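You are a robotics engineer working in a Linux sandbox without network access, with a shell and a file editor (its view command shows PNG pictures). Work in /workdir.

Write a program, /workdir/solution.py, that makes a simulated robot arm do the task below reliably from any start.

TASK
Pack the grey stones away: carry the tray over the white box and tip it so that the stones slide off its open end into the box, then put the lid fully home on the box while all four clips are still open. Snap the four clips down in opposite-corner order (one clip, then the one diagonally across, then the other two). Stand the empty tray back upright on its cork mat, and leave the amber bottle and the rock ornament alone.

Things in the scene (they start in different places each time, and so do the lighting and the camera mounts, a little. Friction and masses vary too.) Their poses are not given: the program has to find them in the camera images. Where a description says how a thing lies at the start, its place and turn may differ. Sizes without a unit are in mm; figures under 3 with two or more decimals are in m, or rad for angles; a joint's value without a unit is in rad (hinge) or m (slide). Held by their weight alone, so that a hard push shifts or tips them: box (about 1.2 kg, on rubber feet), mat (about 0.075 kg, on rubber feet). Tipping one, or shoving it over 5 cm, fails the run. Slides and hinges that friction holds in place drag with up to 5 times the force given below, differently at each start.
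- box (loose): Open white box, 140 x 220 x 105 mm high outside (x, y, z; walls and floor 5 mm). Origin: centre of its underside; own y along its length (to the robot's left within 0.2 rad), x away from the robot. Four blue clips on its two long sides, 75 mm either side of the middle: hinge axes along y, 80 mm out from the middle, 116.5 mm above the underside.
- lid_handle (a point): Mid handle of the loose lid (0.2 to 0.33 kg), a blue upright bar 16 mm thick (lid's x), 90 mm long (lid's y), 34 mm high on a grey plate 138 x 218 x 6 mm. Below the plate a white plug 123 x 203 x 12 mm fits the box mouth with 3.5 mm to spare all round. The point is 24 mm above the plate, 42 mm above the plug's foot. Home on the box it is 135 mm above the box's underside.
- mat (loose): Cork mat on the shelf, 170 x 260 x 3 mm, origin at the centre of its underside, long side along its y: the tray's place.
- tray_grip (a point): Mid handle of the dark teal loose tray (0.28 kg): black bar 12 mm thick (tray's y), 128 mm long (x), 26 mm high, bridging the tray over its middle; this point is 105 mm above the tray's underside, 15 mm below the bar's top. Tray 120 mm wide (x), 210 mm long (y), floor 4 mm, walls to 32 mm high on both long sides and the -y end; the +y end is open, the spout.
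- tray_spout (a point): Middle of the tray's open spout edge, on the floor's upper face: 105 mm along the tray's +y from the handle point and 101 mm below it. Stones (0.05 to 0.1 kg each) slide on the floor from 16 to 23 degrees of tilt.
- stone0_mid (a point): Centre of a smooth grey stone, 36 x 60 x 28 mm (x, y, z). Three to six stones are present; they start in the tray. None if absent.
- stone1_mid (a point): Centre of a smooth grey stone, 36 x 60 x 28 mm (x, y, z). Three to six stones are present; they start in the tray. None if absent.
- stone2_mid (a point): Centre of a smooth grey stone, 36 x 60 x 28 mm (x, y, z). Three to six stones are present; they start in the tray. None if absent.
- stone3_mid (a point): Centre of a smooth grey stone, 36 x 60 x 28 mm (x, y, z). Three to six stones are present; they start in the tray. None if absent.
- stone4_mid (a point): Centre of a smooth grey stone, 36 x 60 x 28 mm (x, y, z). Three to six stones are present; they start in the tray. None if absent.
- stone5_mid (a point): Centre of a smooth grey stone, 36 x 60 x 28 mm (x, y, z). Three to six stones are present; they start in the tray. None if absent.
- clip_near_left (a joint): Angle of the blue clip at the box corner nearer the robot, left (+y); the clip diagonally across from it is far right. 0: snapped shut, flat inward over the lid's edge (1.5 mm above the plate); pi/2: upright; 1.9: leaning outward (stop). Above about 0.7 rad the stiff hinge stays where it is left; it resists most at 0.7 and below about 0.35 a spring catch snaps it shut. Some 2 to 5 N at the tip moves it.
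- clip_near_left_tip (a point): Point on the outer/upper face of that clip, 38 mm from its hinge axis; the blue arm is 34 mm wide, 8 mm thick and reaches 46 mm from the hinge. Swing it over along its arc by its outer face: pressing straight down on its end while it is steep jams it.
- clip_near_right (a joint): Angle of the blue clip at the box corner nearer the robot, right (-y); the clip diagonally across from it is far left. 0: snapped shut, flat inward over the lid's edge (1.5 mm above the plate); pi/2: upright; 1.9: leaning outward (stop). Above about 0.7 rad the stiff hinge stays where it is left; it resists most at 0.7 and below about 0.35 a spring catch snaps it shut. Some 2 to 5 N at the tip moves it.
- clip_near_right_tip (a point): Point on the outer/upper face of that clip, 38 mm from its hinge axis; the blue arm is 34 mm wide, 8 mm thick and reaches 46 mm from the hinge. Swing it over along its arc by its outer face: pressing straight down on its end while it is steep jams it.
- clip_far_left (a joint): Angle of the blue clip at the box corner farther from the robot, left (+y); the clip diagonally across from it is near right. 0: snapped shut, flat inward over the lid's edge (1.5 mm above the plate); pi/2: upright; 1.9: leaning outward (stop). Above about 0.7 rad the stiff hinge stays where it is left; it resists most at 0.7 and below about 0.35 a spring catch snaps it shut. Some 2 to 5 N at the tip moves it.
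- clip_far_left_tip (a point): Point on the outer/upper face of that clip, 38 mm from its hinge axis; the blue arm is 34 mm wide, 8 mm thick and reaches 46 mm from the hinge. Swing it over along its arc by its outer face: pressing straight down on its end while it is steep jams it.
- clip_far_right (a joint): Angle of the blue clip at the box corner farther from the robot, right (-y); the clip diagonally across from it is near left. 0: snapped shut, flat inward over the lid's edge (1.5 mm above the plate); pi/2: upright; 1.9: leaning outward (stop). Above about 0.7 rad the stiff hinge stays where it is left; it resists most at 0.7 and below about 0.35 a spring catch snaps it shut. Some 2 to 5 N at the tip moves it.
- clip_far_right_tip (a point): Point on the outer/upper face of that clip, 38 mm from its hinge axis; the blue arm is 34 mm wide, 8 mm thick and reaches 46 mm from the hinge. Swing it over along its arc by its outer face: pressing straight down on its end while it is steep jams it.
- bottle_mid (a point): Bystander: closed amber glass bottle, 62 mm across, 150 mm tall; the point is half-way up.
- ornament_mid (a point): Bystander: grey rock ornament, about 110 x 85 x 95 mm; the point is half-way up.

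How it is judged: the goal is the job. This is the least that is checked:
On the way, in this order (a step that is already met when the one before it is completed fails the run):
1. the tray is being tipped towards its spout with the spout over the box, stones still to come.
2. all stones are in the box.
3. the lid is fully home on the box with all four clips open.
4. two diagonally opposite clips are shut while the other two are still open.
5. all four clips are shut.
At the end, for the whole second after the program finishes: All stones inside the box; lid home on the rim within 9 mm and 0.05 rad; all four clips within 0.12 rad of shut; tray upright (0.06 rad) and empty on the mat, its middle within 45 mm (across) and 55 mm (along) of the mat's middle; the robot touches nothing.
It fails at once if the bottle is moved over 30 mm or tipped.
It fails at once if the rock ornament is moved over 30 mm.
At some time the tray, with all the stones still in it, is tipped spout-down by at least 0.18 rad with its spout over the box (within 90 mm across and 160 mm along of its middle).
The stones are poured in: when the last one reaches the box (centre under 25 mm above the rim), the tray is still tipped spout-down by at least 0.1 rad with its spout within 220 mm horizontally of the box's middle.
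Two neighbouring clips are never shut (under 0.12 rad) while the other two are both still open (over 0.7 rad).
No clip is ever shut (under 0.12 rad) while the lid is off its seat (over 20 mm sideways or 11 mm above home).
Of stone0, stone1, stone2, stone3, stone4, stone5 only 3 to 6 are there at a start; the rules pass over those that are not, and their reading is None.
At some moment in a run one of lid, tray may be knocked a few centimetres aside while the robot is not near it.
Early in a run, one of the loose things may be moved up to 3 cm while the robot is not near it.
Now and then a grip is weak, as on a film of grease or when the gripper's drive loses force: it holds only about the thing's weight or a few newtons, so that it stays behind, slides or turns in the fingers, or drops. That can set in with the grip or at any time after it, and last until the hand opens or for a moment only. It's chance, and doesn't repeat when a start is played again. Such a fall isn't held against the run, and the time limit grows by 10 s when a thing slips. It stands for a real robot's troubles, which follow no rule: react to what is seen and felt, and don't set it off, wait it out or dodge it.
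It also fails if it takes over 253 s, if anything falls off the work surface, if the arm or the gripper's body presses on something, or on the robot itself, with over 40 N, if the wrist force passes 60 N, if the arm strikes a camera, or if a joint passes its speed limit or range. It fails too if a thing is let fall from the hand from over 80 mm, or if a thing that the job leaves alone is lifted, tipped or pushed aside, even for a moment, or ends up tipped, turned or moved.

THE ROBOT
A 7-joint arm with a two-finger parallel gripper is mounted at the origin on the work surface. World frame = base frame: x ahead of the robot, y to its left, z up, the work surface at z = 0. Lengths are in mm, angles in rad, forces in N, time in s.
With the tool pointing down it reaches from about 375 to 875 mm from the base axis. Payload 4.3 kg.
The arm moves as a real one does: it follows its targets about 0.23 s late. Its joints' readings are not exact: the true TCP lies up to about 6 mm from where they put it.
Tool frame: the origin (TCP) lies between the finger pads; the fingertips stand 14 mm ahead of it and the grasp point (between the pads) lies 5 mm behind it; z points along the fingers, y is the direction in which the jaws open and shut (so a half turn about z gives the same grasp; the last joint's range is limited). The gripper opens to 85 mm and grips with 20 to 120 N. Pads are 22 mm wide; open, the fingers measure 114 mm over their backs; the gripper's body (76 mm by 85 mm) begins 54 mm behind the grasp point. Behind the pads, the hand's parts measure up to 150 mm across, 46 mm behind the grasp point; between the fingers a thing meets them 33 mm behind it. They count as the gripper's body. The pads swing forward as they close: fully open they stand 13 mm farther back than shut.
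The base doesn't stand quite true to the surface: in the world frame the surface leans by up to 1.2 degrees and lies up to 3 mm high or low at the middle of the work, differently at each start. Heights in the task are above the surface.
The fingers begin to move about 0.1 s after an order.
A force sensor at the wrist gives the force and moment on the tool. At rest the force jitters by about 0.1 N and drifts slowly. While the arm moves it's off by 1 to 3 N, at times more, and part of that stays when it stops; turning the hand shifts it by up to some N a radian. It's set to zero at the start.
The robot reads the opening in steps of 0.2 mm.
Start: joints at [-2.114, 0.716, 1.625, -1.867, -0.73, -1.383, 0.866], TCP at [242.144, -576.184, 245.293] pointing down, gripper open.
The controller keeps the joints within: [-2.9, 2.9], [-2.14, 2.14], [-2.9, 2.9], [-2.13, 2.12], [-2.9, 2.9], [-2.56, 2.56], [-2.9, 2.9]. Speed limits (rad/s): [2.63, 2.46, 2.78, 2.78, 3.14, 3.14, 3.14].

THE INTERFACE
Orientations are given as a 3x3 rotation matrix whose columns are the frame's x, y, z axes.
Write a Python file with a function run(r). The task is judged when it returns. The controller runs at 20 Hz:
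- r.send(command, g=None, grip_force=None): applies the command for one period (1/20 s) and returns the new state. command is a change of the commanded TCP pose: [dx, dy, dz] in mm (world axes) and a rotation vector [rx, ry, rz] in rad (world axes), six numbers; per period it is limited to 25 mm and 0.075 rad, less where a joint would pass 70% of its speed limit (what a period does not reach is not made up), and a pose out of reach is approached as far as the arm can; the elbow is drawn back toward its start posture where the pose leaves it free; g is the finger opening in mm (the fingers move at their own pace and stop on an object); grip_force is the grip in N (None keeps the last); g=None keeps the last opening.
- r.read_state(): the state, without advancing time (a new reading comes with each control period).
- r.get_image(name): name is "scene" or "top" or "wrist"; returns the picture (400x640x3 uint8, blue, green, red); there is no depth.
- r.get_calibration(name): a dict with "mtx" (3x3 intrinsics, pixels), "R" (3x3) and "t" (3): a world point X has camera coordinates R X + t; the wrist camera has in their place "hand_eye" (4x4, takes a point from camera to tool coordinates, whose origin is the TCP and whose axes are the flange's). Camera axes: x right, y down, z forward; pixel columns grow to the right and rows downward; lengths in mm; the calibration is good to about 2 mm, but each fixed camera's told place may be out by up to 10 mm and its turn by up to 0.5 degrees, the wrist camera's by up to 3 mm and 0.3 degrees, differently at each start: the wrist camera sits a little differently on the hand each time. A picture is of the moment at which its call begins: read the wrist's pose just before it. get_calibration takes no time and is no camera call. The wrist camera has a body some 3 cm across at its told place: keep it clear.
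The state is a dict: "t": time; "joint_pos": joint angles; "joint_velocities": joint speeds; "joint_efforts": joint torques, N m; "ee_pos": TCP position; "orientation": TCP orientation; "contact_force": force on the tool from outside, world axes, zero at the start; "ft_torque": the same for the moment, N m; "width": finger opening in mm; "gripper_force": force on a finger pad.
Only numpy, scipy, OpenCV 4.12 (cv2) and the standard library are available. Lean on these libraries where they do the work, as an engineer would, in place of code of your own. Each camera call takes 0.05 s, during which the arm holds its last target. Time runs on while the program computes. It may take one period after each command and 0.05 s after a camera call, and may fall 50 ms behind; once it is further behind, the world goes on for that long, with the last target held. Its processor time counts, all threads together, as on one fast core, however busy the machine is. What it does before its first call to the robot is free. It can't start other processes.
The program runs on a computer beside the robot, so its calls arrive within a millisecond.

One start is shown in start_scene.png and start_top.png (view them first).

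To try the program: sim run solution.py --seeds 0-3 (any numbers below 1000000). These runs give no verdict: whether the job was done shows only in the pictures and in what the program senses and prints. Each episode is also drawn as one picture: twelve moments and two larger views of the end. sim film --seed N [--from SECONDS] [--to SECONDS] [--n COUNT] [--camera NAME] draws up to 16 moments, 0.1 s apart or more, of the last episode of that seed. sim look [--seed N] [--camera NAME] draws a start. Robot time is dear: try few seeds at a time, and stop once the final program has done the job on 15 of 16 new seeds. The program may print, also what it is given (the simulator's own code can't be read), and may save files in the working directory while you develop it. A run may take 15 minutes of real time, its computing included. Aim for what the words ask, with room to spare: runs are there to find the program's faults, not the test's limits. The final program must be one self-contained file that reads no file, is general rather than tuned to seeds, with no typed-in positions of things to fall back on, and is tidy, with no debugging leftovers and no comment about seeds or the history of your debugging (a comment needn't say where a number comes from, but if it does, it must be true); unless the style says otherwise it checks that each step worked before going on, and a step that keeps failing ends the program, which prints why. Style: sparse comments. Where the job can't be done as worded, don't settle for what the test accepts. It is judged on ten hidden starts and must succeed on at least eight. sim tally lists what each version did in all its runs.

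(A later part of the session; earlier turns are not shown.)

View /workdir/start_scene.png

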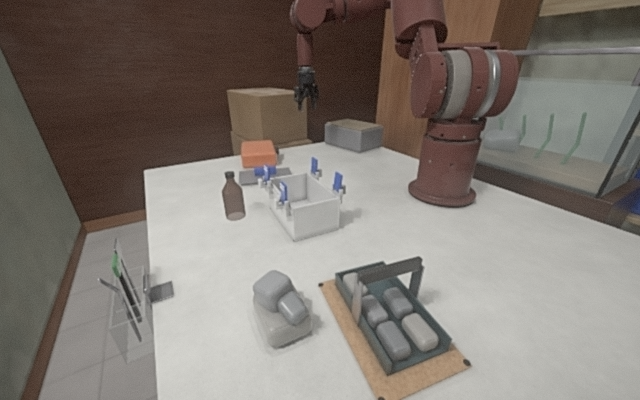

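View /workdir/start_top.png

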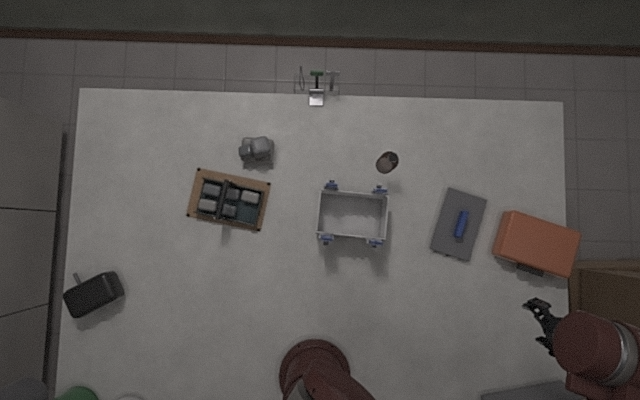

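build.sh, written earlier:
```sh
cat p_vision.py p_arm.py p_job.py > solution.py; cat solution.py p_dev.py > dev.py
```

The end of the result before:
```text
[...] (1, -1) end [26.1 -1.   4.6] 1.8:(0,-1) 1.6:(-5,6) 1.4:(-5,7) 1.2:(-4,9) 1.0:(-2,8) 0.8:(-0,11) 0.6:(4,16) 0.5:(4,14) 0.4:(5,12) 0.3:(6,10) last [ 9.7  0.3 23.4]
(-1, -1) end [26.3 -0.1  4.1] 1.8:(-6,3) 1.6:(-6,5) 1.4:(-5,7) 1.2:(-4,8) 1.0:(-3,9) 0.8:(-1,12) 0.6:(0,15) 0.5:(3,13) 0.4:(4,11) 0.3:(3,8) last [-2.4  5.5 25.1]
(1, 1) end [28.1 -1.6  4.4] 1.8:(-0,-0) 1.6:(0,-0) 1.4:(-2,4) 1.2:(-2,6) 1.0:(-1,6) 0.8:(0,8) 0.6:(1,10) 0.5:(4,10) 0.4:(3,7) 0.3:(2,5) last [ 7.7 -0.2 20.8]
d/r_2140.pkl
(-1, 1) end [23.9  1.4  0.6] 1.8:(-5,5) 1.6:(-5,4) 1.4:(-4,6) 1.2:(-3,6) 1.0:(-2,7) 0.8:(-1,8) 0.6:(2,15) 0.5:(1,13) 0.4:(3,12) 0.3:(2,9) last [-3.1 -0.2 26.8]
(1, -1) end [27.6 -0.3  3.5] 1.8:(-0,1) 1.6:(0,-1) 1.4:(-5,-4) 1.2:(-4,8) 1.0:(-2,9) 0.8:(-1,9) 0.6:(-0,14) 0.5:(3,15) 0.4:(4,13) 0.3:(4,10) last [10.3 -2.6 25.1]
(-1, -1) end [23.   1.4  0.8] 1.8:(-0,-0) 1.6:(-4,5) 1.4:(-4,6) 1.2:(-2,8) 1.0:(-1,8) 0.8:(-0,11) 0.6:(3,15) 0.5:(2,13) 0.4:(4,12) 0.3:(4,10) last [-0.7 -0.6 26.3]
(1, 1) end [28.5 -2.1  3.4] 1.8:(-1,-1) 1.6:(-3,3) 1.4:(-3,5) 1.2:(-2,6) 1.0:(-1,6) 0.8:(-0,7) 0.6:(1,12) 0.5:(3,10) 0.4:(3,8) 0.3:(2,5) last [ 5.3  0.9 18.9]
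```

```bash
cd /workdir && cat build.sh && wc -l p_*.py && cat p_job.py
```

```bash
cd /workdir && cat p_vision.py p_arm.py
```

```text
cat p_vision.py p_arm.py p_job.py > solution.py; cat solution.py p_dev.py > dev.py
  195 p_arm.py
   45 p_dev.py
  352 p_job.py
  372 p_vision.py
  964 total


# ---------------------------------------------------------------- the job

CARRY_HEIGHT = 180  # of a carried thing's underside: above the clips and the bottle
QUARTER_TURN = pose(rz=np.pi / 2)
SENSOR_ABOVE_PLUG = 200
AJAR = 45
GRIPS = {TRAY: (pose(z=100) @ DOWN, 12, 90),  # tool pose on the thing, handle thickness, grip force
         LID: (pose(z=41) @ QUARTER_TURN @ DOWN, 16, 60)}


def closing_arc(u):
    """The fingertips' inner edge slides down the clip's outer face, so that friction holds the box in place."""
    angle = 2.2 - 1.92 * u
    radius = np.interp(angle, [0.28, 1.1, 1.57, 2.2], [28, 32, 35.5, 42.5]) / np.sin(max(angle, np.pi / 2))
    return apply(pose(x=-11, ry=-angle), [radius, 0, 4])


class MouthSearch:
    """Belief about how far the box's mouth lies from where it was seen, from the plug's contacts with the rim."""

    def __init__(self):
        self.offsets = np.stack(np.mgrid[-12:12.1:0.5, -12:12.1:0.5], axis=2)
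        self.belief = np.exp(-0.5 * (norm(self.offsets, axis=2) / 3) ** 2)
        self.aim = np.zeros(2)

    def touched(self, point):
        """point: where on the plug the rim pushed. The mouth lies away from one of the sides near it."""
        near_side = abs(point) > [25, 45]
        overlaps = (self.aim - self.offsets) * np.sign(point) > 2.5
        self.belief *= np.where((near_side & overlaps).any(2), 1, 0.01)
        self.aim = self.offsets.reshape(-1, 2)[uniform_filter(self.belief, 9).argmax()]


class Job:
    def __init__(self, robot):
        self.robot, self.arm = robot, Arm(robot)
        self.parked = self.arm.tool
        self.place = {}  # where each thing was last seen or put
        self.astray = set()  # things that fell, or were not found there
        self.held = None  # pose of the gripped thing in the tool's frame
        self.loaded, self.poured = True, False
        self.lid_on_seat = None
        self.touch_offset = 0.0  # how much higher the lid is felt than seen
        self.shut = set()

    def report(self, text):
        print(f"{self.arm.state['t']:6.1f} s  {text}")

    def achieve(self, goal, step, tries=7):
        """Repeats a step until it reports that its goal is met."""
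        reason = "the check afterwards kept failing"
        for _ in range(tries):
            try:
                if step():
                    return self.report(f"done: {goal}")
            except StepFailed as failure:
                if isinstance(failure, Slipped):
                    self.place[failure.model] = self.arm.tool @ self.held
                    self.astray.add(failure.model)
                    if failure.model is TRAY and self.loaded:
                        self.report("warning: stones that spill from a falling tray are not looked for")
                reason = str(failure)
                self.report(reason)
        raise StepFailed(f"could not {goal}: {reason}")

    # ---- seeing

    def top_view(self):
        if norm(difference(self.arm.target, self.parked)[0]) > 10:
            self.arm.rise()
            self.arm.move(self.parked, tolerance=4)
        camera = self.robot.get_calibration("top")
        return View(self.robot.get_image("top"), camera["mtx"], np.column_stack([camera["R"], camera["t"]]))

    def survey(self):
        view = self.top_view()
        for model, max_yaw in ((MAT, np.pi / 2), (LID, np.pi / 2), (BOX, 0.42)):
            self.place[model], score = spot(view, model, max_yaw)
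            if score < 0.1:
                raise StepFailed(f"the {model.name} is not in sight")
            if model is LID:
                view.hide(self.place[LID], [LID_HANDLE_SOLID])
        self.place[TRAY] = self.place[MAT]
        self.locate(self.look_at_box(), BOX, 0.35)
        return True

    def look_down_on(self, frame, distance=430, slant=0.0):
        self.arm.rise()
        self.arm.step(self.arm.target, OPEN)
        over = level(frame) @ pose(rx=slant) @ pose(0.115 * distance - 72, -20, distance - 128) @ DOWN
        self.arm.move(roomy(over, frame), tolerance=4)
        return self.arm.look()

    def look_at_box(self):
        return self.look_down_on(self.place[BOX] @ pose(z=RIM) @ QUARTER_TURN, 400)

    def look_closely(self):
        """The lidded box from just above it, with the fingers shut."""
        self.arm.rise()
        self.arm.step(self.arm.target, 0, 60)
        self.arm.move(at_height(self.place[BOX] @ pose(-35, -20) @ DOWN, 225), tolerance=4)
        return self.arm.look()

    def accept(self, model, found, support, colour):
        if support < 0.42 or colour < 0.3:
            self.astray.add(model)
            raise StepFailed(f"the {model.name} is not where it was expected")
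        self.astray.discard(model)
        self.place[model] = found
        return found

    def locate(self, view, model, max_turn):
        return self.accept(model, *find_near(view, model, self.place[model], max_turn))

    def inspect(self, model):
        """Finds the tray or the lid from above, and returns the view."""
        frame = facing(level(self.place[model], 0) @ level(GRIPS[model][0], 0))
        if model in self.astray:
            views = [self.look_down_on(at_height(frame, 50), 480, slant) for slant in (0.3, -0.1)]
            self.accept(model, *find_fallen(views, model, self.place[model]))
            return views[-1]
        view = self.look_down_on(at_height(frame, self.place[model][2, 3]))
        self.locate(view, model, np.pi / 2)
        return view

    def check_grip(self):
        """Measures where the gripped thing sits in the fingers; returns the view and how far it has shifted."""
        arm, model = self.arm, self.arm.holding
        view, before = arm.look(), self.held
        found, support = fit([view], model, arm.tool @ before, [2, 2, 3, 0.003, 0.003, 0.006])
        slides = poses(grid(0, 0, [0, 8, 16, 24], 0, np.arange(-3, 4) * 0.1, 0)) if support < 0.5 else [np.eye(4)]
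        slid, slid_support, _ = best_fit([view], model, arm.tool @ slides @ before, [3, 3, 5, 0.03, 0.03, 0.015])
        self.held = inv(arm.tool) @ (slid if slid_support > support + 0.15 else found)
        corners = model.edges[:, 0]
        return view, norm(apply(self.held, corners) - apply(before, corners), axis=1).max()

    # ---- handling

    def carrying(self, T):
        """The tool pose that has the gripped thing at T."""
        return T @ inv(self.held)

    def pick(self, model):
        arm = self.arm
        handle, thickness, grip_force = GRIPS[model]
        if tilt_of(self.place[model]) > 1.0:
            raise StepFailed(f"the {model.name} lies with its handle out of reach")
        arm.step(arm.target, AJAR)
        grasp = facing(self.place[model] @ handle)
        approach = grasp @ pose(z=-55)
        arm.glide(roomy(at_height(approach, max(TRAVEL_HEIGHT, approach[2, 3] + 20))))
        for _ in range(3):
            arm.move(grasp @ pose(z=-55), tolerance=3)
            before, grasp = grasp, facing(self.locate(arm.look(), model, 0.7) @ handle, heading(grasp))
            if norm(difference(before, grasp)[0]) < 8:
                break
        arm.step(arm.target, thickness + 18)
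        arm.move(grasp @ pose(z=2), 55)
        self.held = inv(pose(z=2) @ arm.tool) @ self.place[model]
        arm.close_rising(thickness + 8, grip_force)
        if abs(arm.state["width"] - thickness) > 4:
            arm.open(AJAR)
            raise StepFailed(f"the fingers missed the {model.name}'s handle")
        arm.holding = model
        shift = self.check_grip()[1]
        if arm.state["gripper_force"] < 0.6 * grip_force or (shift > 8 and tilt_of(self.place[model]) < 0.05):
            arm.touch_down(8, arm.wait(0.15))
            arm.open(AJAR)
            raise StepFailed(f"the grip on the {model.name} is weak")

    def lift(self, speed):
        now = self.arm.target @ self.held
        if now[2, 3] < CARRY_HEIGHT - 5:
            self.arm.glide(self.carrying(level(now, CARRY_HEIGHT)), speed)

    def release(self):
        self.place[self.arm.holding] = self.arm.tool @ self.held
        self.arm.open(AJAR)

    # ---- the tray

    def tray_step(self):
        if not self.arm.holding:
            view, tray = self.inspect(TRAY), self.place[TRAY]
            mat, support, _ = find_near(view, MAT, self.place[MAT], 0.35)
            if support > 0.5:
                self.place[MAT] = mat
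            self.loaded = not self.poured or stone_outline(view, tray) > 16
            offset = inv(self.place[MAT]) @ tray
            if not self.loaded and max(abs(offset[:2, 3])) < 22 and tilt_of(offset) < 0.04:
                return True
            self.pick(TRAY)
        self.lift(150)
        if self.loaded:
            self.pour()
        self.stand_tray()
        return False

    def pour(self):
        arm = self.arm

        def tipped(along, height, angle):
            """Tool pose that has the spout's edge at that place over the box's centre line."""
            return self.carrying(self.place[BOX] @ pose(0, along, height, rx=-angle) @ pose(y=-105))

        arm.move(tipped(-40, CARRY_HEIGHT, 0), 170, 0.5, tolerance=4)
        view, _ = self.check_grip()
        view.hide(arm.tool @ self.held, [TRAY_SOLID] + TRAY_HANDLE_SOLIDS)
        shifted = self.place[BOX] @ flat_poses([-20, 0, 20], [-20, 0, 20], 0)
        box, support, _ = best_fit([view], BOX, shifted, [8, 8, 1, 0.003, 0.003, 0.04])
        if support > 0.45 and norm(difference(box, self.place[BOX])[0]) > 7:
            self.place[BOX] = box
            arm.glide(tipped(-40, CARRY_HEIGHT, 0), 100)
        low = RIM + 17
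        arm.glide(tipped(-15, low, 0.21), 100, 0.2)
        arm.follow(lambda u: tipped(-15 - 35 * u, low, 0.21 + 0.35 * u), turn_rate=0.11)
        arm.wait(0.5)
        self.loaded, self.poured = False, True
        arm.follow(lambda u: tipped(-50, low + (CARRY_HEIGHT + 10 - low) * u, 0.56 * (1 - u)), 150, 0.4)

    def stand_tray(self):
        arm = self.arm
        goal = facing(self.carrying(self.place[MAT] @ pose(z=4))) @ self.held
        above = at_height(goal, CARRY_HEIGHT + 20)
        arm.glide(roomy(self.carrying(above), above), 220)
        arm.move(self.carrying(pose(z=40) @ goal), 150, tolerance=3)
        self.check_grip()
        unloaded = arm.wait(0.15)
        arm.move(self.carrying(pose(z=9) @ goal), 25)
        if arm.touch_down(20, unloaded) is None:
            self.check_grip()  # in a weak grip it comes to rest without pressing back
            if (inv(goal) @ arm.tool @ self.held)[2, 3] > 5:
                raise StepFailed("the tray did not come to rest on the mat")
        self.release()

    # ---- the lid

    def seated_lid(self, view, play):
        """The lid's pose relative to its seat, or None if it is not seen there."""
        try:
            offset = inv(self.place[BOX] @ LID_SEAT) @ self.locate(view, LID, 0.35)
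        except StepFailed:
            return None
        return offset if max(abs(offset[:2, 3])) < play and offset[2, 3] < 8 and tilt_of(offset) < 0.05 else None

    def lid_step(self):
        arm = self.arm
        if not arm.holding:
            if norm((self.place[LID] - self.place[BOX])[:2, 3]) > 190:
                self.prepare_box()
            self.inspect(LID)
            self.pick(LID)
        self.lift(200)
        seat = facing(self.carrying(self.place[BOX] @ LID_SEAT), np.pi / 2) @ self.held
        arm.move(self.carrying(at_height(seat, CARRY_HEIGHT)), 220, 0.8)
        self.check_grip()
        unloaded, search = arm.wait(0.15), MouthSearch()
        for _ in range(6):
            arm.move(self.carrying(seat @ pose(*search.aim, 18)), 45, tolerance=1)
            contact = arm.touch_down(25, unloaded)
            if contact is None or (inv(seat) @ arm.tool @ self.held)[2, 3] < 5:
                self.release()
                self.lid_on_seat = self.seated_lid(self.look_at_box(), 7 + max(abs(search.aim)) / 2)
                return self.lid_on_seat is not None and self.press_lid()
            fx, fy, fz, mx, my, _ = contact
            search.touched(np.array([-my - SENSOR_ABOVE_PLUG * fx, mx - SENSOR_ABOVE_PLUG * fy]) / fz @ seat[:2, :2])
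        raise StepFailed("the lid does not go in")

    def press_lid(self):
        """Presses on the handle with shut fingers; tells whether the lid is as low as it should be."""
        arm = self.arm
        if not self.follow_box(self.look_closely(), 14):
            return False
        top = self.place[BOX] @ LID_SEAT @ pose(z=LID_TOP + FINGERTIP) @ DOWN
        arm.glide(pose(z=25) @ top, 100)
        arm.move(pose(z=10) @ top, 30)
        touched = arm.touch_down(19, arm.wait(0.15)) is not None
        self.touch_offset = arm.tool[2, 3] - top[2, 3]
        arm.lift_off()
        return touched and self.touch_offset < 7

    def follow_box(self, view, play):
        """Updates the box's place from the lid on it; tells whether the lid is still there."""
        offset = self.seated_lid(view, play)
        if offset is not None:
            self.place[BOX] = self.place[BOX] @ level(offset, 0) @ inv(level(self.lid_on_seat, 0))
        return offset is not None

    def prepare_box(self):
        """Measures the open box, and pushes back any clip that leans into the lid's way."""
        view = self.look_at_box()
        box = self.locate(view, BOX, 0.35)
        for corner in CLIP_ORDER:
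            if clip_angle(view, box, corner) < 1.38:
                self.push_clip(corner, lambda u: (60 - 47 * u, 0, 22 + 10 * u))
                raise StepFailed("a clip leaned inward and was pushed back")

    # ---- the clips

    def push_clip(self, corner, path):
        """Leads the middle of the shut fingertips along path(0..1), given in the hinge's frame."""
        arm, box = self.arm, self.place[BOX]

        def tool(u):
            T = box @ DOWN
            T[:3, 3] = apply(hinge(box, corner) @ pose(z=FINGERTIP + self.touch_offset), path(u))
            return T

        arm.rise()
        arm.step(arm.target, 0, 60)
        arm.move(at_height(tool(0), 200), tolerance=4)
        arm.move(tool(0), 80, tolerance=3)
        with arm.expecting_contact():
            arm.follow(tool, 15)

    def shut_clip(self, corner):
        """Swings a clip over and presses it onto its stop, as a stiff hinge can hold against the catch."""
        arm = self.arm
        self.push_clip(corner, closing_arc)
        stopped = arm.touch_down(13, arm.wrench, 9) is not None
        height = apply(inv(hinge(self.place[BOX], corner)) @ arm.tool, [0, 0, FINGERTIP])[2]
        arm.lift_off()
        return stopped and height - self.touch_offset < 10

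    def clips_step(self, corners):
        """Shuts those of the clips that are still open, in order, and looks at them."""
        for corner in corners:
            if corner not in self.shut:
                if not self.follow_box(self.look_closely(), 35):
                    raise StepFailed("the lid has left its seat")
                if not self.shut_clip(corner):
                    raise StepFailed("a clip did not reach its stop")
                self.shut.add(corner)
        view = self.look_at_box()
        self.follow_box(view, 35)
        self.shut = {corner for corner in self.shut if clip_angle(view, self.place[BOX], corner) < 0.5}
        return self.shut.issuperset(corners)


def run(r):
    job = Job(r)
    try:
        job.achieve("find the things", job.survey, 3)
        job.achieve("pour the stones and stand the tray on its mat", job.tray_step)
        job.achieve("put the lid home", job.lid_step)
        job.achieve("shut one diagonal pair of clips", lambda: job.clips_step(CLIP_ORDER[:2]), 3)
        job.achieve("shut all four clips", lambda: job.clips_step(CLIP_ORDER), 3)
        job.achieve("leave the empty tray on its mat", job.tray_step)
    except StepFailed as failure:
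        job.report(f"stopped: {failure}")
```

```text
"""Pour the stones from the tray into the box, fit the lid and snap the clips shut.

Poses are 4x4 matrices in mm. The top camera finds things roughly; the wrist camera
then places them by fitting their known colours and edges.
"""
from contextlib import contextmanager
from itertools import product

import cv2
import numpy as np
from scipy.ndimage import uniform_filter
from scipy.optimize import differential_evolution
from scipy.spatial.transform import Rotation

cv2.setNumThreads(1)
norm, inv = np.linalg.norm, np.linalg.inv


class StepFailed(Exception):
    pass


# ---------------------------------------------------------------- geometry

def pose(x=0.0, y=0.0, z=0.0, rx=0.0, ry=0.0, rz=0.0):
    return poses(np.array([[x, y, z, rx, ry, rz]], float))[0]


def poses(params):
    out = np.tile(np.eye(4), (len(params), 1, 1))
    out[:, :3, :3] = Rotation.from_euler("xyz", params[:, 3:]).as_matrix()
    out[:, :3, 3] = params[:, :3]
    return out


def apply(T, points):
    return np.asarray(points, float) @ T[:3, :3].T + T[:3, 3]


def yaw_of(T):
    return np.arctan2(T[1, 0], T[0, 0])


def tilt_of(T):
    return np.arccos(min(1.0, abs(T[2, 2])))


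def level(T, z=None):
    return pose(T[0, 3], T[1, 3], T[2, 3] if z is None else z, rz=yaw_of(T))


def at_height(T, z):
    return pose(z=z - T[2, 3]) @ T


def difference(A, B):
    """Shift and rotation vector, in world axes, that take A to B."""
    return B[:3, 3] - A[:3, 3], Rotation.from_matrix(B[:3, :3] @ A[:3, :3].T).as_rotvec()


def wrap(angle):
    return (angle + np.pi) % (2 * np.pi) - np.pi


def grid(*axes):
    return np.array(list(product(*map(np.atleast_1d, axes))), float)


def outline(half_x, half_y, z):
    return [(-half_x, half_y, z), (-half_x, -half_y, z), (half_x, -half_y, z),
            (half_x, half_y, z), (-half_x, half_y, z)]


def pieces(polyline, length=24):
    """A polyline cut into short pieces, as an array of (start, end)."""
    out = []
    for a, b in zip(np.array(polyline), np.array(polyline[1:])):
        cuts = np.linspace(a, b, max(2, round(norm(b - a) / length)) + 1)
        out += zip(cuts, cuts[1:])
    return np.array(out)


DOWN, HALF_TURN = pose(rx=np.pi), pose(rz=np.pi)


# ---------------------------------------------------------------- the things

class Model:
    """What a thing looks like, with the origin at the centre of its underside.

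    colours: (colour, weight, points), the weight negative where the colour must be absent.
    lines: (anticlockwise polyline, side), side 1 if it is usually brighter inside, -1 if outside, else 0.
    low_lines: polylines at the foot of upright faces, which show only from outside.
    """

    def __init__(self, name, colours, lines, low_lines=()):
        self.name, self.colours = name, colours
        rows = [(piece, side, False) for line, side in lines for piece in pieces(line)]
        rows += [(piece, 0, True) for line in low_lines for piece in pieces(line)]
        self.edges, self.sides, self.low = map(np.array, zip(*rows))


def ring(half_x, half_y, z):
    return pieces(outline(half_x, half_y, z), 30).mean(1)


BOX = Model("box",
            [("blue", 1.0, grid([-85, 85], [-85, -75, -65, 65, 75, 85], 142)),
             ("blue", -0.5, grid([-85, 85], [-112, -38, 38, 112], 142))],
            [(outline(70, 110, 105), 1), (outline(65, 105, 105), -1)])
LID = Model("lid",
            [("blue", 1.0, grid([-4, 4], [-42, -38, -20, 0, 20, 38, 42], 50)), ("blue", -0.5, ring(24, 60, 48))],
            [(outline(69, 109, 16.5), 0), (outline(8, 45, 49), 0)], [outline(8, 45, 22)])  # rounded edges
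MAT = Model("mat",
            [("cork", 1.0, ring(77, 122, 3)), ("cork", -1.0, ring(97, 142, 3)), ("cork", -1.0, ring(20, 60, 3))],
            [(outline(85, 130, 3), -1)])
TRAY = Model("tray",
             [("teal", 1.0, ring(56, 100, 16)), ("teal", 0.4, grid([-30, 0, 30], [-90, -60, 60, 90], 4)),
              ("teal", -1.0, ring(76, 123, 16)), ("teal", -0.4, grid(np.linspace(-55, 55, 8), 0, 110)),
              ("teal", 0.4, grid(np.linspace(-45, 45, 7), -102, 31)),
              ("teal", -0.4, grid(np.linspace(-45, 45, 7), 103, 31))],
             [(outline(60, 105, 32)[:4], 0), (outline(56, 101, 32)[:4], -1), ([(56, 105, 4), (-56, 105, 4)], -1),
              (outline(64, 6, 119), 0)])

RIM = 105
LID_SEAT = pose(z=RIM - 12)
LID_TOP = 52
LID_HANDLE_SOLID = grid([-22, 22], [-60, 60], [18, LID_TOP])
TRAY_SOLID = grid([-64, 64], [-109, 109], [0, 36])
TRAY_HANDLE_SOLIDS = [grid([-68, 68], [-9, 9], [92, 122]), grid([-68, -54], [-16, 16], [0, 122]),
                      grid([54, 68], [-16, 16], [0, 122])]
CLIP_SOLID = grid([-5, 46], [-17, 17], [-4, 4])
CLIP_ORDER = [(-1, 1), (1, -1), (-1, -1), (1, 1)]  # signs of the box's x and y


def hinge(box, corner):
    """Frame on a clip's hinge, x pointing inward over the lid."""
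    return box @ pose(80 * corner[0], 75 * corner[1], 116.5, rz=np.pi * (corner[0] > 0))


# ---------------------------------------------------------------- vision

def ramp(value, low, high):
    return np.clip((value - low) / (high - low), 0, 1)


class View:
    """One picture, with its projection and its colour and edge maps."""

    def __init__(self, image, mtx, world_to_camera):
        self.projection = np.asarray(mtx) @ world_to_camera[:3]
        self.focal = mtx[0][0]
        self.eye = -world_to_camera[:3, :3].T @ world_to_camera[:3, 3]
        image = cv2.GaussianBlur(image.astype(np.float32), (0, 0), 0.7)
        pixels = image[::4, ::4].reshape(-1, 3)
        pixels = pixels[np.ptp(pixels, axis=1) <= 0.25 * pixels.max(1)]
        pixels = pixels[pixels.sum(1) >= np.percentile(pixels.sum(1), 60)]
        self.image = image / np.median(pixels, 0)  # the work surface becomes (1, 1, 1)
        b, g, r = cv2.split(self.image)
        total = b + g + r + 0.15
        blue = ramp((b - np.maximum(g, r)) / total, 0.028, 0.06)
        self.colour = {
            "blue": blue,
            "teal": ramp((np.minimum(b, g) - r) / total, 0.009, 0.021) * (1 - blue),
            "cork": ramp((r - b) / total, 0.04, 0.1) * ramp((g - b) / (abs(r - b) + 0.01), 0.2, 0.33)}
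        self.contrast = cv2.merge([np.sqrt(total / 3), (b - r) / total, (g - (b + r) / 2) / total])
        self.clear = np.ones(image.shape[:2], np.float32)

    def project(self, T, points):
        """Pixels of points given in frame T, which may be a stack of frames."""
        M = (self.projection @ T).astype(np.float32)
        h = M[..., :3] @ np.asarray(points, np.float32).T + M[..., 3:]
        depth = np.maximum(h[..., 2, :], 1)
        return h[..., 0, :] / depth, h[..., 1, :] / depth

    def sample(self, layer, T, points):
        return cv2.remap(layer, *map(np.atleast_2d, self.project(T, points)), cv2.INTER_LINEAR)

    def silhouette(self, T, corners):
        hull = cv2.convexHull(np.column_stack(self.project(T, corners)).round().astype(np.int32))
        return cv2.fillConvexPoly(np.zeros(self.clear.shape, np.uint8), hull, 1) > 0

    def hide(self, T, solids):
        for corners in solids:
            self.clear[self.silhouette(T, corners)] = 0

    def colour_scorer(self, model, blur):
        layers = {name: cv2.GaussianBlur(self.colour[name] * self.clear, (0, 0), blur)
                  for name, _, _ in model.colours}
        return lambda Ts: sum(weight * self.sample(layers[name], Ts, points).mean(1)
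                              for name, weight, points in model.colours)

    def edges_near(self, model, T, reach, count=6):
        """Picture edges parallel to each visible piece of the model.

        Returns their offsets in pixels, their merits (0 to 1), and each piece's pixel normal and index.
        """
        a, b = (np.column_stack(self.project(T, model.edges[:, i])) for i in (0, 1))
        inward = (b - a)[:, ::-1] * [1, -1] / (norm(b - a, axis=1, keepdims=True) + 1e-6)
        steps = np.arange(-reach - 1, reach + 1.1, 0.5)
        spine = a[:, None] + (b - a)[:, None] * np.linspace(0.1, 0.9, 12)[:, None]
        clear = cv2.remap(self.clear, spine.astype(np.float32), None, cv2.INTER_LINEAR).min(1) > 0.9
        start, end = model.edges.transpose(1, 0, 2)
        outside = np.cross(end - start, apply(inv(T), self.eye) - start)[:, 2] < 0
        seen = np.flatnonzero(clear & (outside | ~model.low))
        strips = (spine[:, :, None] + inward[:, None, None] * steps[:, None]).astype(np.float32)
        profile = cv2.remap(self.contrast, strips.reshape(-1, len(steps), 2), None, cv2.INTER_LINEAR,
                            borderMode=cv2.BORDER_REPLICATE).reshape(*strips.shape[:3], 3).mean(1)[seen]
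        slope = profile[:, 2:] - profile[:, :-2]
        size = norm(slope, axis=2)
        left, mid, right = size[:, :-2], size[:, 1:-1], size[:, 2:]
        offset = steps[2:-2] + 0.25 * (right - left) / np.maximum(2 * mid - left - right, 1e-9)
        merit = ((mid > left) & (mid >= right)) * (0.7 * ramp(mid, 0.003, 0.015) + 0.3 * ramp(mid, 0.015, 0.07))
        merit *= np.where(slope[:, 1:-1, 0] * model.sides[seen, None] < 0, 0.3, 1)
        best = np.argsort(-merit, axis=1)[:, :count]
        return (np.clip(np.take_along_axis(offset, best, 1), -reach, reach), np.take_along_axis(merit, best, 1),
                inward[seen], seen)


def maximise(score, start, spans):
    """Best pose within +-spans (x, y, z, rx, ry, rz) of start, and its score."""
    spans = np.array(spans, float)
    best = differential_evolution(lambda x: -score(start @ poses(x.T)), list(zip(-spans, spans)), x0=np.zeros(6),
                                  popsize=10, maxiter=30, tol=1e-3, recombination=0.9, seed=0, polish=False,
                                  vectorized=True, updating="deferred")
    return start @ pose(*best.x), -best.fun


def colour_scorer(views, model, blur):
    scorers = [view.colour_scorer(model, blur) for view in views]
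    return lambda Ts: np.mean([score(Ts) for score in scorers], 0)


def sweep(score, candidates):
    scores = [score(part) for part in np.array_split(candidates, len(candidates) // 4000 + 1)]
    return candidates[np.concatenate(scores).argmax()]


def flat_poses(xs, ys, yaws):
    out = np.tile(poses(grid(0, 0, 0, 0, 0, yaws)), (len(xs) * len(ys), 1, 1, 1))
    out[:, :, :2, 3] = grid(xs, ys)[:, None]
    return out.reshape(-1, 4, 4)


def spot(view, model, max_yaw):
    """Rough pose of a thing standing anywhere within the arm's reach, and its colour score."""
    candidates = flat_poses(np.arange(150, 880, 10), np.arange(-750, 751, 10), np.arange(-max_yaw, max_yaw, 0.14))
    rough = sweep(view.colour_scorer(model, 1.5), candidates)
    return maximise(view.colour_scorer(model, 0.8), rough, [12, 12, 0.1, 0.001, 0.001, 0.15])


def fit(views, model, start, sigmas):
    """Pose refined on edges, and how well (0 to 1) the visible edges bear it out.

    sigmas say how far start may be out in x, y, z, rx, ry, rz. Many perturbed starts are drawn to their
    nearest edges side by side, so that a shadow or a parallel edge does not capture the fit.
    """
    middles = model.edges.mean(1)
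    pivot = pose(z=middles[:, 2].mean())
    rng = np.random.default_rng(0)
    x, support = np.zeros(6), 0.0

    def placed(xs):
        return start @ pivot @ poses(np.atleast_2d(xs) * sigmas) @ inv(pivot)

    def measure(view):
        offset, merit, normal, seen = view.edges_near(model, placed(x)[0], 24)
        pixels = np.stack(view.project(placed(x + 0.1 * np.eye(7, 6, -1)), middles[seen]), axis=2)
        return offset, merit, ((pixels[1:] - pixels[0]) * normal).sum(2).T / 0.1

    for scatter in (1.0, 0.6, 0.3, 0.0):
        offset, merit, jacobian = map(np.concatenate, zip(*map(measure, views)))
        if len(offset) < 6:
            return start, 0.0
        moves = rng.normal(0, scatter, (250 if scatter else 1, 6))
        moves[0] = 0
        for width in (2.5, 2.5, 1.5, 1.5, 1.0, 1.0, 0.8, 0.8) if scatter > 0.5 else (1.2, 1.0, 0.8, 0.8):
            error = offset - (moves @ jacobian.T)[..., None]
            weight = merit * np.exp(-0.5 * np.minimum((error / width) ** 2, 50))
            nearest = weight.argmax(2)[..., None]
            weight, error = (np.take_along_axis(v, nearest, 2)[..., 0] for v in (weight, error))
            prior = 0.8 * width ** 2
            hessian = (jacobian.T * weight[:, None]) @ jacobian + prior * np.eye(6)
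            gradient = (weight * error) @ jacobian - prior * (x + moves)
            moves += np.linalg.solve(hessian, gradient[..., None])[..., 0]
        supports = (weight.sum(1) - 0.4 * ((x + moves) ** 2).sum(1)) / len(offset)
        x, support = x + moves[supports.argmax()], supports.max()
    return placed(x)[0], support


def best_fit(views, model, starts, sigmas):
    """The fit that edges and colours together bear out best, with both scores."""
    colours = colour_scorer(views, model, 1.5)
    fits = [fit(views, model, start, sigmas) for start in starts]
    return max(((T, support, colours(T[None])[0]) for T, support in fits), key=lambda f: f[1] + 0.5 * f[2])


def find_near(view, model, guess, max_turn):
    """A thing that has at most slid and turned from guess. The tray may be either way round."""
    upright = tilt_of(guess) < 0.045
    guess = level(guess) if upright else guess
    offsets, score = np.arange(-102, 103, 6), view.colour_scorer(model, 3)
    turns = np.arange(-round(max_turn / 0.08), round(max_turn / 0.08) + 1) * 0.08
    roughs = np.array([sweep(score, guess @ flat_poses(offsets, offsets, turn)) for turn in turns])
    starts = [*roughs[np.argsort(-score(roughs))[:2]], roughs[len(turns) // 2], guess]
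    if model is TRAY:
        starts.append(starts[0] @ HALF_TURN)
    lean = 0.012 if upright else 0.03
    return best_fit([view], model, starts, [7, 7, 8, lean, lean, 0.06])


def teal_centre(views):
    """Where two views place the middle of the tray's teal."""
    pixels = []
    for view in views:
        mask = (view.colour["teal"] * view.clear > 0.95).astype(np.uint8)
        mask = cv2.morphologyEx(cv2.medianBlur(mask, 5), cv2.MORPH_CLOSE, np.ones((25, 25)))
        contours = cv2.findContours(mask, cv2.RETR_EXTERNAL, cv2.CHAIN_APPROX_SIMPLE)[0]
        if not contours:
            raise StepFailed("the tray is not in sight")
        pixels.append(np.array(cv2.minAreaRect(max(contours, key=cv2.contourArea))[0]))
    point = cv2.triangulatePoints(views[0].projection, views[1].projection, *pixels).ravel()
    return point[:3] / point[3]


def find_fallen(views, model, guess):
    """A thing that fell from about guess and may lie aslant, against or on the box."""
    rng = np.random.default_rng(0)
    coarse, fine = colour_scorer(views, model, 6), colour_scorer(views, model, 2.5)
    if model is TRAY:
        centre, reach = pose(*teal_centre(views) - [0, 0, 15], rz=yaw_of(guess)), [25, 25, 25]
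    else:
        centre, reach = level(guess, 55), [120, 120, 60]
    starts = []
    for pitch in np.arange(-1, 1.01, 0.2):
        spread = rng.uniform(-1, 1, (8000, 6)) * [*reach, 0.1, 0.3, 0.7] + [0, 0, 0, pitch, 0, 0]
        starts.append(maximise(fine, sweep(coarse, centre @ poses(spread)), [20, 20, 20, 0.15, 0.3, 0.25]))
    starts = [T for T, _ in sorted(starts, key=lambda start: -start[1])[:6]]
    if model is LID:  # its colours say nothing about a roll about the handle
        starts = [T @ pose(z=LID_TOP, ry=roll + np.arctan2(T[2, 0], T[2, 2])) @ pose(z=-LID_TOP)
                  for T in starts[:2] for roll in np.arange(-0.9, 0.91, 0.18)]
    found = best_fit(views, model, starts, [7, 7, 8, 0.07, 0.1, 0.06])[0]
    return best_fit(views, model, [found], [4, 4, 5, 0.03, 0.03, 0.03])


def stone_outline(view, tray):
    """How much sharp outline the grey patches on the tray's floor have; a reflection has none."""
    floor = view.silhouette(tray, grid([-54, 54], [-99, 103], 4)) & (view.clear > 0)
    for solid in TRAY_HANDLE_SOLIDS:
        floor &= ~view.silhouette(tray, solid)
    size = round(12 * view.focal / norm(view.eye - tray[:3, 3]))
    grey = (view.colour["teal"] < 0.8) & (view.image[..., 2] > 0.3)
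    patches = cv2.morphologyEx((floor & grey).astype(np.uint8), cv2.MORPH_OPEN, np.ones((size, size)))
    sharp = cv2.morphologyEx(view.contrast[..., 0], cv2.MORPH_GRADIENT, np.ones((3, 3))) > 0.08
    return (sharp & floor & (cv2.dilate(patches, np.ones((5, 5))) > 0)).sum() / size


def clip_angle(view, box, corner):
    frame = hinge(box, corner)
    angles = np.arange(0, 1.95, 0.05)
    shapes = np.array([view.silhouette(frame @ pose(ry=-a), CLIP_SOLID) for a in angles])
    region = shapes.any(0) & (view.clear > 0)
    blue = cv2.morphologyEx(view.colour["blue"], cv2.MORPH_CLOSE, np.ones((7, 7)))  # fills the white stripes
    shapes, blue = shapes[:, region], blue[region] > 0.3
    return angles[np.argmax((shapes & blue).sum(1) / ((shapes | blue).sum(1) + 1))]


def wrist_view(image, calibration, tool, width):
    view = View(image, calibration["mtx"], inv(tool @ calibration["hand_eye"]))
    fingers = [grid([-15, 15], side * (width / 2 + np.array([-4, 20])), [-60, 16 - width / 8]) for side in (-1, 1)]
    view.hide(tool, fingers + [grid([-19, 19], [-72, 72], [-100, -32 - width / 8])])
    return view


# ---------------------------------------------------------------- the arm

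PERIOD = 0.05
OPEN = 85
FINGERTIP = 14
MAX_FORCE, MAX_CONTACT_FORCE = 18, 36
CREEP = 0.13  # per period: the arm is stiff and stops late
TRAVEL_HEIGHT = 210
WRIST, SHOULDER = (0, 0, -359), (0, 0, 365)  # in the tool's frame and in the world


class Slipped(StepFailed):
    def __init__(self, model):
        super().__init__(f"the {model.name} slipped out of the fingers")
        self.model = model


def heading(T):
    """The tool's yaw from straight outward, unwrapped over the last joint's range."""
    return wrap(yaw_of(T) - np.arctan2(T[1, 3], T[0, 3]) - 0.4) + 0.4


def facing(frame, preferred=0.6):
    """Of a frame and its half turn, the one whose heading is nearer the preferred one."""
    return min(frame, frame @ HALF_TURN, key=lambda T: abs(wrap(heading(T) - preferred)))


def swing(A, B):
    """Path from A to B in cylindrical coordinates, which keeps clear of the base."""
    a, b = (np.array([norm(T[:2, 3]), np.arctan2(T[1, 3], T[0, 3]), T[2, 3], heading(T)]) for T in (A, B))
    lean_a, lean_b = inv(level(A)) @ A, inv(level(B)) @ B
    turn = difference(lean_a, lean_b)[1]

    def path(u):
        radius, azimuth, z, yaw = a + (b - a) * u
        T = pose(radius * np.cos(azimuth), radius * np.sin(azimuth), z, rz=azimuth + yaw)
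        T[:3, :3] = T[:3, :3] @ Rotation.from_rotvec(turn * u).as_matrix() @ lean_a[:3, :3]
        return T
    return path


def crowding(T):
    """How far the wrist is inside the distance from the shoulder at which the elbow is fully bent."""
    return max(0.0, 595 - norm(apply(T, WRIST) - SHOULDER))


def roomy(T, pivot=None):
    """T leaned outward about pivot until the wrist is well away from the base axis.

    A wrist that is both high and close in folds the elbow the wrong way round, after which it cannot reach down.
    """
    x, y, z = (T if pivot is None else pivot)[:3, 3]
    outward = pose(x, y, z, rz=np.arctan2(y, x))
    for lean in np.arange(0, 0.4, 0.01):
        leaned = outward @ pose(ry=lean) @ inv(outward) @ T
        if norm(apply(leaned, WRIST)[:2]) > 590:
            break
    return leaned


class Arm:
    def __init__(self, robot):
        self.robot = robot
        self.state = robot.read_state()
        self.target = self.tool
        self.holding = None
        self.max_force = MAX_FORCE

    @property
    def tool(self):
        T = pose(*self.state["ee_pos"])
        T[:3, :3] = self.state["orientation"]
        return T

    @property
    def force(self):
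        return np.array(self.state["contact_force"])

    @property
    def wrench(self):
        return np.concatenate([self.force, 1000 * np.array(self.state["ft_torque"])])

    def send(self, T, opening=None, grip_force=None):
        self.state = self.robot.send(np.concatenate(difference(self.target, T)), opening, grip_force)
        self.target = T

    def step(self, T, opening=None, grip_force=None):
        self.send(T, opening, grip_force)
        if norm(self.force) > self.max_force:
            self.give_way()
            raise StepFailed("the hand met something in its way")
        if self.holding and self.state["width"] < 5:
            lost, self.holding = self.holding, None
            raise Slipped(lost)

    def give_way(self):
        away = self.force / norm(self.force)
        self.send(pose(*(3 * away)) @ self.tool)
        for _ in range(8):
            self.send(self.target)

    def wait(self, seconds):
        """Holds still, and returns the mean wrench meanwhile."""
        readings = []
        for _ in range(round(seconds / PERIOD)):
            self.step(self.target)
            readings.append(self.wrench)
        return np.mean(readings, 0)

    def settle(self, calm):
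        self.wait(0.2)
        for _ in range(12):
            before = self.tool
            self.wait(0.15)
            shift, turn = norm(difference(before, self.tool), axis=1)
            if shift < calm and turn < 0.005 * calm:
                break

    def follow(self, path, speed=260, turn_rate=0.7):
        """Runs path(0..1) with a smooth start and stop, at the given mean speeds at most."""
        samples = [path(u) for u in np.linspace(0, 1, 9)]
        length, angle = np.sum([norm(difference(a, b), axis=1) for a, b in zip(samples, samples[1:])], 0)
        seconds = max(length / speed, angle / turn_rate, np.sqrt(length / speed), 0.2)
        for u in np.linspace(0, 1, round(seconds / PERIOD) + 1)[1:]:
            goal = path(u * u * (3 - 2 * u))
            # Close to the base the elbow has to swing round to make room, which takes time.
            parts = max(1, int(np.ceil((crowding(goal) - crowding(self.target)) / 3)))
            leg = swing(self.target, goal)
            for part in range(parts):
                self.step(leg((part + 1) / parts))

    def glide(self, goal, speed=260, turn_rate=0.7):
        self.follow(swing(self.target, goal), speed, turn_rate)

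    def move(self, goal, speed=260, turn_rate=0.7, tolerance=2.0):
        """Goes to goal and comes to rest there, making up whatever the controller left out."""
        for _ in range(4):
            self.glide(goal, speed, turn_rate)
            self.settle(tolerance / 4)
            miss, twist = norm(difference(self.tool, goal), axis=1)
            if miss < tolerance and twist < 0.005 * tolerance:
                return
            self.settle(0.2)
            self.target = self.tool
        if miss > 4 * tolerance:
            raise StepFailed("a pose is out of reach")

    @contextmanager
    def expecting_contact(self):
        self.max_force = MAX_CONTACT_FORCE
        try:
            yield
        finally:
            self.max_force = MAX_FORCE

    def touch_down(self, travel, unloaded, force=4):
        """Creeps down until the load rests on something; returns the wrench of that contact, or None."""
        with self.expecting_contact():
            for _ in range(round(travel / CREEP)):
                contact = self.wrench - unloaded
                if contact[2] > force:
                    self.step(at_height(self.target, self.tool[2, 3] + 0.4))
                    self.wait(0.25)
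                    return contact
                self.step(pose(z=-CREEP) @ self.target)
        return None

    def close_rising(self, opening, grip_force):
        """Grips while rising slowly, because the pads swing forward and would press the thing down."""
        self.open(opening)
        with self.expecting_contact():
            for i in range(26):
                self.step(pose(z=0.4) @ self.target, max(0, opening - i), 20 if i < 19 else grip_force)
            self.wait(0.35)

    def open(self, opening):
        self.holding = None
        with self.expecting_contact():
            self.step(self.target, opening)
            self.wait(0.1 + abs(self.state["width"] - opening) / 130)

    def rise(self):
        if self.target[2, 3] < TRAVEL_HEIGHT - 5:
            self.glide(at_height(self.target, TRAVEL_HEIGHT))

    def lift_off(self):
        with self.expecting_contact():
            self.rise()

    def look(self):
        self.wait(PERIOD)
        return wrist_view(self.robot.get_image("wrist"), self.robot.get_calibration("wrist"), self.tool,
                          self.state["width"])
```

```bash
cd /workdir && sed -i 's/offset\[2, 3\] < 8 and tilt_of/offset[2, 3] < 10 and tilt_of/' p_job.py && sh build.sh && awk 'length>120' solution.py; md5sum solution.py; time sim run solution.py --seeds 100-103
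```

```text
2a2d346e5e4c9f5a950d8076e74fce32  solution.py
seed 100: ran (142.77 s, 3.52 s of it while the program computed)
  peaks (forces smoothed over 0.04 s; joint_speed as a share of its limit): {'wrist_N': 25.47, 'joint_speed': 0.47}
  printed:
       4.9 s  done: find the things
      37.7 s  done: pour the stones and stand the tray on its mat
      75.2 s  done: put the lid home
     105.9 s  done: shut one diagonal pair of clips
     138.5 s  done: shut all four clips
     141.1 s  done: leave the empty tray on its mat
seed 101: ran (198.69 s, 6.74 s of it while the program computed)
  peaks (forces smoothed over 0.04 s; joint_speed as a share of its limit): {'wrist_N': 22.78, 'joint_speed': 0.26}
  printed:
       5.0 s  done: find the things
     197.4 s  stopped: could not pour the stones and stand the tray on its mat: the check afterwards kept failing
seed 102: ran (159.27 s, 4.17 s of it while the program computed)
  peaks (forces smoothed over 0.04 s; joint_speed as a share of its limit): {'wrist_N': 25.61, 'joint_speed': 0.37}
  printed:
       5.0 s  done: find the things
      37.4 s  done: pour the stones and stand the tray on its mat
      51.8 s  the grip on the lid is weak
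      89.5 s  done: put the lid home
     120.9 s  done: shut one diagonal pair of clips
     154.3 s  done: shut all four clips
     157.6 s  done: leave the empty tray on its mat
seed 103: ran (172.33 s, 4.08 s of it while the program computed)
  peaks (forces smoothed over 0.04 s; joint_speed as a share of its limit): {'wrist_N': 26.27, 'joint_speed': 0.49}
  printed:
       5.1 s  done: find the things
      59.5 s  done: pour the stones and stand the tray on its mat
     102.0 s  done: put the lid home
     135.1 s  done: shut one diagonal pair of clips
     167.2 s  done: shut all four clips
     170.7 s  done: leave the empty tray on its mat
seed 100 drawn, picture: /workdir/pics/film_40_100.png
seed 101 drawn, picture: /workdir/pics/film_40_101.png
seed 102 drawn, picture: /workdir/pics/film_40_102.png
seed 103 drawn, picture: /workdir/pics/film_40_103.png
4 run

real	3m35.240s
user	0m0.031s
sys	0m0.004s
```

View /workdir/pics/film_40_101.png

```bash
cd /workdir && cat p_dev.py show.py lib.py; ls d | wc -l; du -sh d
```

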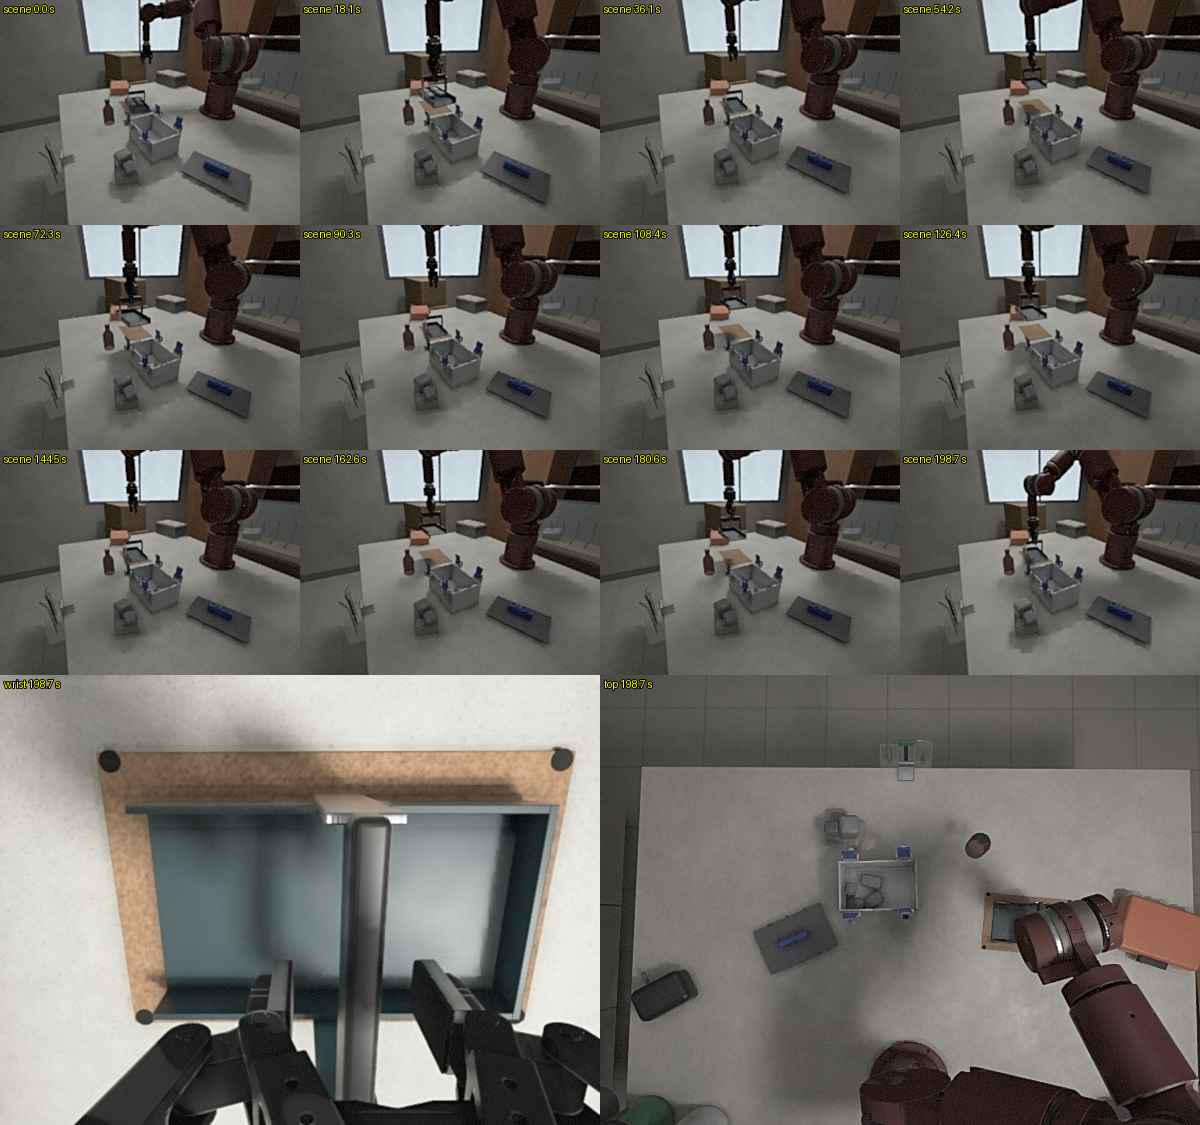

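```text


# ---- development wrapper
import pickle, traceback
np.set_printoptions(precision=3,suppress=True,linewidth=200,legacy='1.25')
def par(T): return np.r_[T[:3,3].round(1),Rotation.from_matrix(T[:3,:3]).as_euler('xyz')]
_run=run
class Rec:
    def __init__(s,r): s.r=r; s.log=[]; s.shots=[]; s.fits=[]
    def send(s,c,g=None,f=None):
        g,f=HOOK(s,g,f)
        st=s.r.send(c,g,f); s.log.append((np.array(c),g,st)); return st
    def read_state(s): return s.r.read_state()
    def get_calibration(s,n): return s.r.get_calibration(n)
    def get_image(s,n):
        st=s.r.read_state(); im=s.r.get_image(n); s.shots.append((n,st,im)); return im
def HOOK(s,g,f): return g,f
VERBOSE=True
def run(r):
    global fit
    rec=Rec(r); _fit=fit
    def fit(view,model,start,sig):
        T,q=_fit(view,model,start,sig); rec.fits.append((len(rec.shots)-1,model.name,start,T,q))
        if VERBOSE and sig[0]==2: print('   fit',len(rec.shots)-1,round(rec.shots[-1][1]['t'],1),model.name,par(T),round(q,2))
        return T,q
    global best_fit
    _bf=best_fit
    def best_fit(view,model,starts,sig):
        T,q,c=_bf(view,model,starts,sig); rec.fits.append((len(rec.shots)-1,model.name,starts[-1],T,q+10))
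        if VERBOSE: print('   loc' if sig[0]!=3 else '   fit-loose',len(rec.shots)-1,round(rec.shots[-1][1]['t'],1),model.name,par(T),round(q,2),round(c,2))
        return T,q,c
    global clip_angle,stone_outline
    _ca,_so,_td=clip_angle,stone_outline,Arm.touch_down
    def clip_angle(*a):
        x=_ca(*a);print('  clip %.2f'%x,end='');return x
    def stone_outline(*a):
        x=_so(*a);print('   stones %.0f'%x);return x
    def td(s,*a):
        z=s.tool[2,3];x=_td(s,*a);print('   touch after %.1f'%(z-s.tool[2,3]),None if x is None else x.round(1));return x
    Arm.touch_down=td
    cal={n:r.get_calibration(n) for n in ['top','scene','wrist']}
    name='d/r_%d.pkl'%int(abs(cal['top']['t'][0])*1000); print(name)
    try: _run(rec)
    except Exception: traceback.print_exc()
    finally: pickle.dump((cal,rec.shots,rec.log,rec.fits),open(name,'wb'))
import sys,pickle
from solution import *
import solution
cal,shots,log,fits=pickle.load(open(sys.argv[1],'rb'))
sel=[int(a) for a in sys.argv[2:]] or range(len(shots)); O=[]
for i in sel:
    n,s,im=shots[i]; im=im.copy()
    if n=='wrist':
        T=pose(*s['ee_pos']);T[:3,:3]=s['orientation'];v=wrist_view(im,cal['wrist'],T,s['width']); best={}
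        for k,m,st,P,q in fits:
            if k==i and q>=best.get(m,(0,0))[1]: best[m]=(P,q)
        for m,(P,q) in best.items():
            e=getattr(solution,m.upper()).edges
            for u,w in zip(*v.project(P,np.r_[e[:,0],e.mean(1)])): cv2.circle(im,(int(u*16),int(w*16)),14,(0,255,255),-1,cv2.LINE_AA,4)
    cv2.putText(im,'%d t=%.1f'%(i,s['t']),(5,390),0,.7,(0,255,0),2);O.append(im)
c=3 if len(O)>4 else 2
while len(O)%c:O.append(O[0]*0)
cv2.imwrite('m.png',np.vstack([np.hstack(O[k:k+c]) for k in range(0,len(O),c)]))
import pickle,time,glob,sys
from solution import *
import solution
np.set_printoptions(precision=3,suppress=True,linewidth=200,legacy='1.25')
def par(T): return np.r_[T[:3,3].round(1),Rotation.from_matrix(T[:3,:3]).as_euler('xyz')]
def tool(s):
    T=pose(*s['ee_pos']);T[:3,:3]=s['orientation'];return T
def mk(cal,shot):
    n,s,im=shot
    return wrist_view(im,cal[n],tool(s),s['width']) if n=='wrist' else View(im,cal[n]['mtx'],np.c_[cal[n]['R'],cal[n]['t']])
def draw(im,v,m,P,col=(0,255,255)):
    for u,w in zip(*v.project(P,np.r_[m.edges[:,0],m.edges.mean(1)])): cv2.circle(im,(int(u*16),int(w*16)),14,col,-1,cv2.LINE_AA,4)
16
241M	d
```

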